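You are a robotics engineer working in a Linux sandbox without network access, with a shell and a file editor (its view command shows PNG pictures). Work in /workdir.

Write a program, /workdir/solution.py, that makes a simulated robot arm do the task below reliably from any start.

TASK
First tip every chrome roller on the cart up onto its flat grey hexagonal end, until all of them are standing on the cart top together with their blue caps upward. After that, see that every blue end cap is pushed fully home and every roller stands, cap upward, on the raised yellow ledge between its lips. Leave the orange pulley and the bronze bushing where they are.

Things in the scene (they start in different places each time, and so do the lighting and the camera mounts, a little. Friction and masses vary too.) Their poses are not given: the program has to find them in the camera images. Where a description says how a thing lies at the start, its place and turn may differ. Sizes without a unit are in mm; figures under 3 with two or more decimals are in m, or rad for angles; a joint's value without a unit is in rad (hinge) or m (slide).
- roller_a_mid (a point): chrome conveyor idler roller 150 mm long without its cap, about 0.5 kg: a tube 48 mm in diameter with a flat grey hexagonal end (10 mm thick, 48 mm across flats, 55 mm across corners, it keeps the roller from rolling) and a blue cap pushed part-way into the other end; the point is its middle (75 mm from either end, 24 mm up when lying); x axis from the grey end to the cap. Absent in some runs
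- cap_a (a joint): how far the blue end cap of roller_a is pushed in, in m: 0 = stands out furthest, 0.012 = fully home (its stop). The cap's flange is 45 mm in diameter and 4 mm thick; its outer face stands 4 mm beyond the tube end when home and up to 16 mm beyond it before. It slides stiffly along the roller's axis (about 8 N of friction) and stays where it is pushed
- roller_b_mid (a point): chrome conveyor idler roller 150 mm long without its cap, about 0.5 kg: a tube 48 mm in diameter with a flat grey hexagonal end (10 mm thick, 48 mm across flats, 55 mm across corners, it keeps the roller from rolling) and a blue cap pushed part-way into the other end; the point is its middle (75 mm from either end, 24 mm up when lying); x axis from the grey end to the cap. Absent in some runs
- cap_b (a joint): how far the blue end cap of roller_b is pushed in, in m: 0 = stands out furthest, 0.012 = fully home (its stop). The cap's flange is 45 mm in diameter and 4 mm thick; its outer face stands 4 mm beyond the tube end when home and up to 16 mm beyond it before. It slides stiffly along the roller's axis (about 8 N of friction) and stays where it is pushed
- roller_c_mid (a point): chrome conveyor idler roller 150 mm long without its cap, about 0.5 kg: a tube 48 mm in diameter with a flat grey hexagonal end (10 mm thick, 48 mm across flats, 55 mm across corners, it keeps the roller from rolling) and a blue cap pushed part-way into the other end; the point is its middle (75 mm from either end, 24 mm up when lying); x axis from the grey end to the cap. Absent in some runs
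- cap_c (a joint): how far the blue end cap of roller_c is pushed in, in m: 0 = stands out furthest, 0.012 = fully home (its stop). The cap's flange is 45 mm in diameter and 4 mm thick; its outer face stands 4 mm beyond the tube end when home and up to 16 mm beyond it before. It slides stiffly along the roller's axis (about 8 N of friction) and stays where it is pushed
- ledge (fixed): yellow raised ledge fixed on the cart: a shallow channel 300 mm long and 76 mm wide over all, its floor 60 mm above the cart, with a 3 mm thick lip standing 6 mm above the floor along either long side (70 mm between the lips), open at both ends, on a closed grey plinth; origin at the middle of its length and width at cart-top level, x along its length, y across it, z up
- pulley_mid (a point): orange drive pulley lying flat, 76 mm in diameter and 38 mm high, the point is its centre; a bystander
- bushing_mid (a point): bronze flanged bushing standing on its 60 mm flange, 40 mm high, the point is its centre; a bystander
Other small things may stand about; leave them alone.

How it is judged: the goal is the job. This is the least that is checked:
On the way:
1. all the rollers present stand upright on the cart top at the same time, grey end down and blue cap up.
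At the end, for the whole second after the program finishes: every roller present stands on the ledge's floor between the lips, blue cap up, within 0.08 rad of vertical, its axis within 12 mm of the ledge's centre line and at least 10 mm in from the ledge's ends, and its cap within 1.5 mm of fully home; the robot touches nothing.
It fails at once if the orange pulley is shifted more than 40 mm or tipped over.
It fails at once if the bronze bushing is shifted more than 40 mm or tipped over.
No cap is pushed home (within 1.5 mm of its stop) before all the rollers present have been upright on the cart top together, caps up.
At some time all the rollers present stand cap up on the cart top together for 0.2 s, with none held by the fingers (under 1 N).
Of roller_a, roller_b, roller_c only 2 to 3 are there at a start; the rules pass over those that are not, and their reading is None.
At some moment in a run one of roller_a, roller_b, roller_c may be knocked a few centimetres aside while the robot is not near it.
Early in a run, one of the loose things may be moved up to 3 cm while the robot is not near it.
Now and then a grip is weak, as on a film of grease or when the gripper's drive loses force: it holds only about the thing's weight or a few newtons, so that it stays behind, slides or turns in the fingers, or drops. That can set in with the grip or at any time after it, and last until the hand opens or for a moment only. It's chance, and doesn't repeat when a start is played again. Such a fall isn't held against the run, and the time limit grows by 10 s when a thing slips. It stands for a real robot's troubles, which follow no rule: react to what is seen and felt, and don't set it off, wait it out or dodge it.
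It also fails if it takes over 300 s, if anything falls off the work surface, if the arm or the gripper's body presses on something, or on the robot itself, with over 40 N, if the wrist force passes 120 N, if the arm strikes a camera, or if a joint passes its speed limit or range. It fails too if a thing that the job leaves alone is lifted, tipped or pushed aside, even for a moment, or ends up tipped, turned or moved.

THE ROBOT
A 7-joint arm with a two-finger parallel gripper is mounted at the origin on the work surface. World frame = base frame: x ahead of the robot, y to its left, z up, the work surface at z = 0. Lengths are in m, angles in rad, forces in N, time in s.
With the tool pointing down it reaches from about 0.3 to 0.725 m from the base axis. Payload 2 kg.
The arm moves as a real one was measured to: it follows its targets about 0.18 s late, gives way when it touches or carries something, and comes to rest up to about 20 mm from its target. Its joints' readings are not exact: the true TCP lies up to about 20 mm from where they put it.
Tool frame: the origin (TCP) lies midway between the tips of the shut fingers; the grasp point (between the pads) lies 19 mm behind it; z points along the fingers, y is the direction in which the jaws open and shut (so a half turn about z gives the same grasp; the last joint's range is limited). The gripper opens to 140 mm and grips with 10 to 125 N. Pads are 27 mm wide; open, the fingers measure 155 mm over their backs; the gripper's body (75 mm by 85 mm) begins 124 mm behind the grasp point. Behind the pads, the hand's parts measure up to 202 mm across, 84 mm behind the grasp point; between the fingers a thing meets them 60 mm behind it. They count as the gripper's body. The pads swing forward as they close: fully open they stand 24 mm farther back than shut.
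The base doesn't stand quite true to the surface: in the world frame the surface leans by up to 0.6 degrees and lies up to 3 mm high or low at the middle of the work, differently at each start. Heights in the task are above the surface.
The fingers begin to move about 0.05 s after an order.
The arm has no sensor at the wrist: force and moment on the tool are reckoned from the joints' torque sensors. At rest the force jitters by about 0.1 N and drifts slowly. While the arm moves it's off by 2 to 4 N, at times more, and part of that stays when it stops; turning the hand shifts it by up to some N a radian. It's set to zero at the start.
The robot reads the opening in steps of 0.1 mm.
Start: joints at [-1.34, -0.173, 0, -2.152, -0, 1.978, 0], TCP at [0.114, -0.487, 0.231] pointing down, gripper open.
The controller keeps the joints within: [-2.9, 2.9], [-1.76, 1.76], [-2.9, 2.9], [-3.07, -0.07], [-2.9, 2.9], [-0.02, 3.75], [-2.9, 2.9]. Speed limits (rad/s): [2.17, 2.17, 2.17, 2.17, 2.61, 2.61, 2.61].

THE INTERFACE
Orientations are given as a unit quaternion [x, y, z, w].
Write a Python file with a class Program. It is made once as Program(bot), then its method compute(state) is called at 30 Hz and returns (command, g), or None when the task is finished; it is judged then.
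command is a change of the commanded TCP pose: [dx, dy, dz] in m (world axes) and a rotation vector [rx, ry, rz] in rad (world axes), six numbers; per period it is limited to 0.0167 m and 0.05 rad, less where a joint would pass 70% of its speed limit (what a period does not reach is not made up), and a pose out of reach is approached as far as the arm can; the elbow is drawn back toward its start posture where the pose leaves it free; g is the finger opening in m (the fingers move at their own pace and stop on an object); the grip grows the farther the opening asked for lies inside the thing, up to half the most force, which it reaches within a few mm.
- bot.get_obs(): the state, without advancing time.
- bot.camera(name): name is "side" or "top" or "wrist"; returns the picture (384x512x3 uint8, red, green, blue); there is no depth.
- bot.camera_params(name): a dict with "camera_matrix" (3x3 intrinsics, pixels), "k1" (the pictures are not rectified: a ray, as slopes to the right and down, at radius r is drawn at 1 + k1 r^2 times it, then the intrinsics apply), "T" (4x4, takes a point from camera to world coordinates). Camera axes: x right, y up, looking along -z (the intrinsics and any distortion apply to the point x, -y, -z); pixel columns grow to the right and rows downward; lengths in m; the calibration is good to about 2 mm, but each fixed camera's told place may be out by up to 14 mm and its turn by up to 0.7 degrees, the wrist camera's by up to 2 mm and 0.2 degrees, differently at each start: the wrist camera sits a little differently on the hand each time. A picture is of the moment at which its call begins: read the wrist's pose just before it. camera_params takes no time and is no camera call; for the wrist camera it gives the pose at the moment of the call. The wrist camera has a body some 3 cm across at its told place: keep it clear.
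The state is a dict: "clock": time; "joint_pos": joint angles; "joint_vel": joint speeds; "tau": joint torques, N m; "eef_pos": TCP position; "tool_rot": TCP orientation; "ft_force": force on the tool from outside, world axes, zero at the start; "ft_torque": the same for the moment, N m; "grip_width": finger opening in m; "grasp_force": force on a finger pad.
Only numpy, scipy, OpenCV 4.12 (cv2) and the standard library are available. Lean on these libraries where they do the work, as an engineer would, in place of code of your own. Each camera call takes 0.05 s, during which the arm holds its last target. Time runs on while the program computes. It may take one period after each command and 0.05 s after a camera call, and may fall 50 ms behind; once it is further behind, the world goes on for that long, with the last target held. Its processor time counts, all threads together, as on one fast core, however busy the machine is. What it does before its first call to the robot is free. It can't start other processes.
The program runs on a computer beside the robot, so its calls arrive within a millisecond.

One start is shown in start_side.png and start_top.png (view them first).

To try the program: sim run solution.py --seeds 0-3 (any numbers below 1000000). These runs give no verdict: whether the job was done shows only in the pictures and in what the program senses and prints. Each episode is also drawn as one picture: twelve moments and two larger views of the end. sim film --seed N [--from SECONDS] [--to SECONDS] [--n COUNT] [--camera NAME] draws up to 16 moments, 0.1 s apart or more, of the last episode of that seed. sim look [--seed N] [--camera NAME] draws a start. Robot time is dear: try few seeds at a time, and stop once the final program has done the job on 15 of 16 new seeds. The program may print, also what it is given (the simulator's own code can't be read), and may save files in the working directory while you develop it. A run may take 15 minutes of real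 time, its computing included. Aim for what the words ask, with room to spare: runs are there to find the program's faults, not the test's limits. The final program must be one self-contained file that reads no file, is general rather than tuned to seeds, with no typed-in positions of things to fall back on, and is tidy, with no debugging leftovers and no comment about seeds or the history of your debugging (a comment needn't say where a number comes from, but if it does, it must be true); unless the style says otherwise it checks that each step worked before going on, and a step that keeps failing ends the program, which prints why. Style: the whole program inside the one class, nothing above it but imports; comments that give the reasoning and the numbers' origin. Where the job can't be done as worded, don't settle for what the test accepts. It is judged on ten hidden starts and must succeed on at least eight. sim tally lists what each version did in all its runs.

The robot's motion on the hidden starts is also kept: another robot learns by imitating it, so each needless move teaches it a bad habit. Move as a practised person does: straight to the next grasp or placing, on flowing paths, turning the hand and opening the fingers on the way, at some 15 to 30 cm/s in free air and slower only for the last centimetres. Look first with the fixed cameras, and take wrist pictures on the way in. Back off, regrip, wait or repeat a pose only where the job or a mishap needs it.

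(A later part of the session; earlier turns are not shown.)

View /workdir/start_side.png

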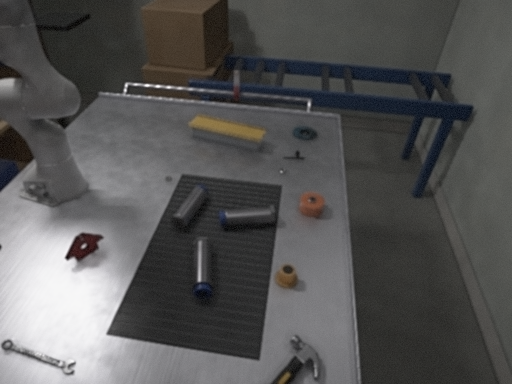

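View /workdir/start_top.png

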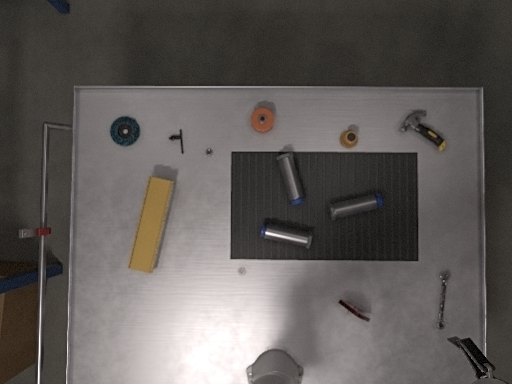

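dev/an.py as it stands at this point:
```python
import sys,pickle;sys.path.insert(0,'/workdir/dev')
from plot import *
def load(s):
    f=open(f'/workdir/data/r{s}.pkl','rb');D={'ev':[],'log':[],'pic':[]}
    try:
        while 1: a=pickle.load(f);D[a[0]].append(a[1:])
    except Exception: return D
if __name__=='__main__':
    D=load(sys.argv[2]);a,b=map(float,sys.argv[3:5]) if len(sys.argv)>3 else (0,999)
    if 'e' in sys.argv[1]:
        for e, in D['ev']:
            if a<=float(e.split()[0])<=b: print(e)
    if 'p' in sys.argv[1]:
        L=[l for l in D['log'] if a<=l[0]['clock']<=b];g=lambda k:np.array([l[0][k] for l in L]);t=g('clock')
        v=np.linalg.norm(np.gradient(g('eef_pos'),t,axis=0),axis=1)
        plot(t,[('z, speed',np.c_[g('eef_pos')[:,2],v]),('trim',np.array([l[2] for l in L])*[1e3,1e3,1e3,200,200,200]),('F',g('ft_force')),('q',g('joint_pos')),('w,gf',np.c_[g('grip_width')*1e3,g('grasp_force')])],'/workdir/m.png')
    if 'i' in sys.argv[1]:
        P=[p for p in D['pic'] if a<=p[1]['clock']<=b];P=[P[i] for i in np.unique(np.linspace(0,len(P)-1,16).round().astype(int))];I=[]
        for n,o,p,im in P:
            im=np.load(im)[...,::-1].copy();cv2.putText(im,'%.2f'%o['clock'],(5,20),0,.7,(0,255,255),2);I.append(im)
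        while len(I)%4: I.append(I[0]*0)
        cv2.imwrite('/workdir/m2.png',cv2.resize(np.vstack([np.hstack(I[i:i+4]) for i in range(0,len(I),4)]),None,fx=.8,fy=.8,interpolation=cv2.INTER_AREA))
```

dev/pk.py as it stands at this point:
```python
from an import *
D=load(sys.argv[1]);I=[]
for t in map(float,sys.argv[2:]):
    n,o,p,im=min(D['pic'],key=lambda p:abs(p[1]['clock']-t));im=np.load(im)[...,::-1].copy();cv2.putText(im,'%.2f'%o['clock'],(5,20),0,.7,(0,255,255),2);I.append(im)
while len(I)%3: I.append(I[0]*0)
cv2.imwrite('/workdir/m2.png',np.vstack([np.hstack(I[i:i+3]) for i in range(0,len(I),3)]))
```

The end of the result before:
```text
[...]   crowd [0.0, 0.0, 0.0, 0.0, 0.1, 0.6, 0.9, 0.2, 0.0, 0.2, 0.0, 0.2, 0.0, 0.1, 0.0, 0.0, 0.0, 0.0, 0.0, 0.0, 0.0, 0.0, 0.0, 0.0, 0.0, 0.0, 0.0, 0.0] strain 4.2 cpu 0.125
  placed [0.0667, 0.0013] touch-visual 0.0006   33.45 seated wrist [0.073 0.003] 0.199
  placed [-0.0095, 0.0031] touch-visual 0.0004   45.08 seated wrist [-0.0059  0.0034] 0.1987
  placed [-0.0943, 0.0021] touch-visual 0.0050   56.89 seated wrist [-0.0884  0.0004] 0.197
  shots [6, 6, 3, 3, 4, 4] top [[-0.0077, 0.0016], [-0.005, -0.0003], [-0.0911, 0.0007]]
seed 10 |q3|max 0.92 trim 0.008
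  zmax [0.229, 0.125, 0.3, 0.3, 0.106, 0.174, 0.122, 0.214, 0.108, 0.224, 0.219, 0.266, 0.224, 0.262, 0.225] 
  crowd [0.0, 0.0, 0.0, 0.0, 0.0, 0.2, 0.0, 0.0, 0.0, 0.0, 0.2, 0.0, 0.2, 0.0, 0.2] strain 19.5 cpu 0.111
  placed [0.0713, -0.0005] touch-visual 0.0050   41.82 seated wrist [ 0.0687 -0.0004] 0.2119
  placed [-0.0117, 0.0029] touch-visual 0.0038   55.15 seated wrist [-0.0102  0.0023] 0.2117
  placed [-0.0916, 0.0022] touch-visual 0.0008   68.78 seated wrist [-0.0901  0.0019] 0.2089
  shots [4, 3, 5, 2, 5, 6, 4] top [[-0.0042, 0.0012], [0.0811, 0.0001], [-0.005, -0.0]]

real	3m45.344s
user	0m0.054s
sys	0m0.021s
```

```bash
cd /workdir; python3 dev/an.py e 9 53 71 | grep -v -e held -e ledge;  python3 dev/an.py e 10 0 17 | grep -v -e held -e ledge; python3 dev/an.py e 7 | grep travel;python3 dev/an.py e 10 | grep travel; python3 dev/pk.py 9 53.7 57.0 57.1 61.0 64.3 64.38; cp m2.png m.png; python3 dev/pk.py 10 3.3 5.7 5.78 5.86 16.1 16.2
```

View /workdir/m.png

View /workdir/m2.png

View /workdir/pics/film_30_9.png

```text
53.75 seated top [-0.0077  0.0016] 0.2136
53.92 FALLEN True [0.3635 0.4363 0.0317] [-0.9455  0.3256 -0.    ]
53.92 stock unseen 0 [ 0.3635  0.4363  0.0317 -0.    ] [0.4656 0.2842 0.2019 1.    ] [ 0.479  -0.0374  0.2643  0.9995]
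55.83 feel err [-0.0038 -0.      0.0006] q [ 0.24 -0.25  0.36 -2.32  0.11  2.06  0.4 ]
56.46 felt [0.3768 0.2731 0.1756] F [-2.851  -0.1894  1.0987] foot [0.3788 0.2748 0.0653] [-0.0943  0.0021] [ 0.0001 -0.0052  1.    ]
56.89   track True [0.3848 0.2739 0.1973] 0.0 0.004 floor 0.0077 [] 16
56.89 seated wrist [-0.0884  0.0004] 0.197
57.02 seated top [-0.005  -0.0003] 0.2136
57.19 stock unseen 1 [ 0.3635  0.4363  0.0317 -0.    ] [0.4676 0.2837 0.2019 1.    ] [0.3848 0.2739 0.1973 1.    ]
57.19 plan 5.2352288026451195 [-0.3316 -0.7679  0.    ] [ 0.3782  0.4406 -0.3316]
57.23 travel [ 0.4452  0.4082  0.0241 -0.3316 -0.7679] T 2.6 zmax 0.254 crowd 0.0 strain 1.8 cpu 0.115
59.11   track True [ 0.322   0.3985 -0.0073] 2.6 0.004 floor 0.0077 [] 16
59.56   track False [ 0.322   0.3985 -0.0073] 2.6 0.004 floor 0.0077 [] 16
59.74   track False [ 0.322   0.3985 -0.0073] 2.6 0.004 floor 0.0077 [] 16
59.86 RECOVER
60.98 seated top [-0.0911  0.0007] 0.2136
61.14 FALLEN False [0.4676 0.2837 0.2019] [0. 0. 1.]
61.14 stock unseen 1 [0.3646 0.4711 0.0317 0.    ] [0.4676 0.2837 0.2019 1.    ] [0.3821 0.2738 0.1973 1.    ]
61.14 travel [ 0.4689 -0.1737  0.3    -0.3547  0.    ] T 2.9 zmax 0.300 crowd 0.1 strain 0.9 cpu 0.051
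64.43 FALLEN True [0.3615 0.4623 0.0317] [-0.8746  0.4848 -0.    ]
64.43 stock unseen 1 [ 0.3615  0.4623  0.0317 -0.    ] [0.4676 0.2837 0.2019 1.    ] [0.4317 0.0688 0.0317 0.    ]
64.43 travel [0.4275 0.2593 0.3    0.5453 0.    ] T 2.2 zmax 0.300 crowd 0.0 strain 0.3 cpu 0.020
66.96 stock unseen 2 [ 0.3615  0.4623  0.0317 -0.    ] [0.4676 0.2837 0.2019 1.    ] [0.4346 0.0749 0.0317 0.    ]
66.96 travel [ 0.1143 -0.4865  0.2286 -1.34    0.    ] T 3.6 zmax 0.300 crowd 0.0 strain 0.8 cpu 0.021
70.81 FALLEN True [0.3595 0.4643 0.0317] [-0.8746  0.4848 -0.    ]
70.81 stock unseen 1 [ 0.3595  0.4643  0.0317 -0.    ] [0.4676 0.2837 0.2019 1.    ] [0.4346 0.0749 0.0317 0.    ]
70.81 RECOVER
0.00 plan 10.523724107644547 [-0.0698  0.3491 -0.02  ] [ 0.4975 -0.4055  0.6283]
0.08 plan 7.183462505187841 [-0.6109  0.7679  0.    ] [ 0.4805 -0.0547 -1.309 ]
0.12 plan 7.2723165256851505 [-1.9722 -0.4887  0.    ] [ 0.5198 -0.2303 -1.9722]
0.15 travel [ 0.4445 -0.0205  0.0164 -0.6109  0.7679] T 3.2 zmax 0.229 crowd 0.0 strain 0.7 cpu 0.014
2.15   track False [ 0.5251 -0.0769  0.024 ] -0.61 0.016 floor 0.0 [] 
2.50   track True [ 0.5292 -0.098   0.0244] -0.58 0.0121 floor 0.0 [0.025] 16
2.75   track True [ 0.5292 -0.0964  0.0224] -0.59 0.012 floor 0.0 [0.022] 16
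2.97   track True [ 0.5288 -0.0943  0.0205] -0.59 0.0119 floor 0.0 [0.021] 12
3.15   track True [ 0.5289 -0.0932  0.0194] -0.59 0.0122 floor 0.0 [0.02] 12
3.63 grip err [ 0.0042 -0.0011  0.0007] F [0.0487 0.0975 0.163 ]
3.93 gripped 0.045677999999999996 64 F [-0.3283 -1.1125  0.5361]
4.23 travel [ 0.4828 -0.0631  0.0896 -1.309  -0.7966] T 2.1 zmax 0.125 crowd 0.0 strain 1.9 cpu 0.038
4.52 RECOVER
5.93 stock unseen 1 [ 0.5883 -0.4118  0.024   0.    ] [ 0.5347 -0.0955  0.0194  0.    ] [ 0.5853 -0.1465  0.024   0.    ]
5.93 travel [ 0.2064 -0.4554  0.3    -1.1452  0.    ] T 2.5 zmax 0.300 crowd 0.0 strain 0.5 cpu 0.018
8.60 stock unseen 0 [ 0.5956 -0.4454  0.0194  0.    ] [ 0.5347 -0.0955  0.0194  0.    ] [ 0.5853 -0.1465  0.024   0.    ]
8.60 plan 12.581055851295794 [-0.0698  0.2094  0.025 ] [ 0.5048 -0.4091  0.6283]
8.63 plan 6.895973660787903 [-0.576   0.7679  0.    ] [ 0.4916 -0.048  -1.2741]
8.67 plan 6.73290668474508 [-1.9722 -0.6283  0.    ] [ 0.4898 -0.2303 -1.6232]
8.70 travel [ 0.5471 -0.2365  0.0146 -1.9722 -0.6283] T 2.9 zmax 0.300 crowd 0.0 strain 1.2 cpu 0.021
10.90   track True [ 0.5977 -0.1655  0.0325] 1.19 0.0141 floor -0.0046 [0.0324] 16
11.12   track True [ 0.5971 -0.1656  0.0312] 1.19 0.0144 floor -0.0046 [0.0324] 16
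11.30   track True [ 0.5965 -0.1651  0.0312] 1.19 0.0145 floor -0.0046 [0.0324] 16
12.02 grip err [-0.0035 -0.0023 -0.0028] F [-1.3411  0.965  -0.4793]
12.32 gripped 0.044988 64 F [-0.9302 -0.6376 -1.7915]
12.62 travel [ 0.4904 -0.2189  0.0974 -1.6232  0.9216] T 1.9 zmax 0.106 crowd 0.0 strain 1.0 cpu 0.023
14.53 feel err [-0.0056 -0.006   0.0003] q [-0.88  0.59  0.1  -1.62  0.52  1.61  0.69]
15.53 felt [ 0.4909 -0.218   0.0619] F [-1.6407 -1.8241  3.6241] foot [ 0.4894 -0.225  -0.0063] [ 0.0384 -0.6248] [ 0.0011 -0.0221  0.9998]
16.00   track False [ 0.4894 -0.225   0.1582] 0.0 0.0145 floor 0.0072 [] 
16.30 FALLEN False [ 0.5956 -0.4454  0.0194] [ 0.9976 -0.0698  0.    ]
16.30 stock unseen 1 [ 0.5956 -0.4454  0.0194  0.    ] [ 0.5347 -0.0955  0.0194  0.    ] [ 0.4894 -0.225   0.1582  1.    ]
16.30 plan 12.432474461148184 [-3.2114 -0.2094  0.    ] [ 0.5048 -0.3491 -2.1642]
16.44 plan 6.668371037631409 [-0.576   0.7679  0.    ] [ 0.4616 -0.048  -1.2741]
16.48 travel [ 0.4554 -0.044   0.0118 -0.576   0.7679] T 2.6 zmax 0.174 crowd 0.2 strain 1.0 cpu 0.051
0.15 travel [ 0.6505 -0.1821  0.0164  0.4189 -0.7679] T 3.2 zmax 0.229 crowd 0.0 strain 1.1 cpu 0.017
4.52 travel [ 0.5176 -0.191   0.0908  0.7679  0.8023] T 1.9 zmax 0.103 crowd 0.0 strain 1.8 cpu 0.021
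8.03 travel [ 0.4317 -0.3437  0.0129 -0.0175  0.4887] T 2.3 zmax 0.186 crowd 0.0 strain 0.5 cpu 0.032
11.20 travel [ 0.5032 -0.3344  0.0985  1.0297 -1.0776] T 2.2 zmax 0.103 crowd 0.0 strain 1.1 cpu 0.023
14.98 travel [0.4608 0.1359 0.0146 0.5236 0.6283] T 3.5 zmax 0.183 crowd 0.0 strain 1.9 cpu 0.068
19.53 travel [ 0.5308  0.0906  0.0928  1.2217 -0.9402] T 2.1 zmax 0.128 crowd 0.0 strain 2.8 cpu 0.095
23.19 travel [ 0.5194  0.0765  0.1829 -0.338   0.    ] T 2.5 zmax 0.230 crowd 0.0 strain 2.4 cpu 0.103
30.61 travel [ 0.6291  0.3796  0.1881 -0.1285  0.0085] T 1.9 zmax 0.217 crowd 0.2 strain 2.0 cpu 0.048
34.02 travel [ 0.4762 -0.1977  0.181   0.2701  0.    ] T 3.4 zmax 0.266 crowd 0.0 strain 17.6 cpu 0.063
41.62 travel [ 0.5854  0.3827  0.1936 -0.1488  0.0089] T 2.9 zmax 0.223 crowd 0.2 strain 0.7 cpu 0.019
46.77 travel [ 0.5122 -0.3458  0.1889 -0.5653  0.    ] T 3.5 zmax 0.263 crowd 0.0 strain 0.7 cpu 0.019
54.34 travel [ 0.5141  0.3944  0.1948 -0.1465  0.0096] T 3.4 zmax 0.224 crowd 0.2 strain 0.7 cpu 0.020
0.15 travel [ 0.4445 -0.0205  0.0164 -0.6109  0.7679] T 3.2 zmax 0.229 crowd 0.0 strain 0.7 cpu 0.014
4.23 travel [ 0.4828 -0.0631  0.0896 -1.309  -0.7966] T 2.1 zmax 0.125 crowd 0.0 strain 1.9 cpu 0.038
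5.93 travel [ 0.2064 -0.4554  0.3    -1.1452  0.    ] T 2.5 zmax 0.300 crowd 0.0 strain 0.5 cpu 0.018
8.70 travel [ 0.5471 -0.2365  0.0146 -1.9722 -0.6283] T 2.9 zmax 0.300 crowd 0.0 strain 1.2 cpu 0.021
12.62 travel [ 0.4904 -0.2189  0.0974 -1.6232  0.9216] T 1.9 zmax 0.106 crowd 0.0 strain 1.0 cpu 0.023
16.48 travel [ 0.4554 -0.044   0.0118 -0.576   0.7679] T 2.6 zmax 0.174 crowd 0.2 strain 1.0 cpu 0.051
19.88 travel [ 0.4637 -0.0549  0.0869 -1.2741 -0.7904] T 2.1 zmax 0.122 crowd 0.0 strain 2.2 cpu 0.040
23.46 travel [ 0.5018 -0.4389  0.0052 -0.0698  0.2094] T 3.3 zmax 0.214 crowd 0.0 strain 2.6 cpu 0.111
28.06 travel [ 0.4714 -0.3541  0.0834  0.9774 -1.3629] T 2.2 zmax 0.108 crowd 0.0 strain 2.2 cpu 0.040
31.57 travel [ 0.4597 -0.05    0.1863  0.2359  0.    ] T 2.3 zmax 0.224 crowd 0.0 strain 2.1 cpu 0.090
38.10 travel [ 0.6288  0.3862  0.1902 -0.1829  0.0136] T 2.4 zmax 0.219 crowd 0.2 strain 3.4 cpu 0.050
42.03 travel [ 0.5423 -0.2392  0.1775 -0.0833  0.    ] T 3.5 zmax 0.266 crowd 0.0 strain 19.5 cpu 0.064
50.02 travel [ 0.5725  0.3874  0.1944 -0.1881  0.004 ] T 3.0 zmax 0.224 crowd 0.2 strain 0.6 cpu 0.018
55.37 travel [ 0.4817 -0.3654  0.1898 -0.6084  0.    ] T 3.6 zmax 0.262 crowd 0.0 strain 0.7 cpu 0.018
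63.02 travel [ 0.4904  0.4032  0.1952 -0.1895  0.0105] T 3.5 zmax 0.225 crowd 0.2 strain 0.7 cpu 0.016
```

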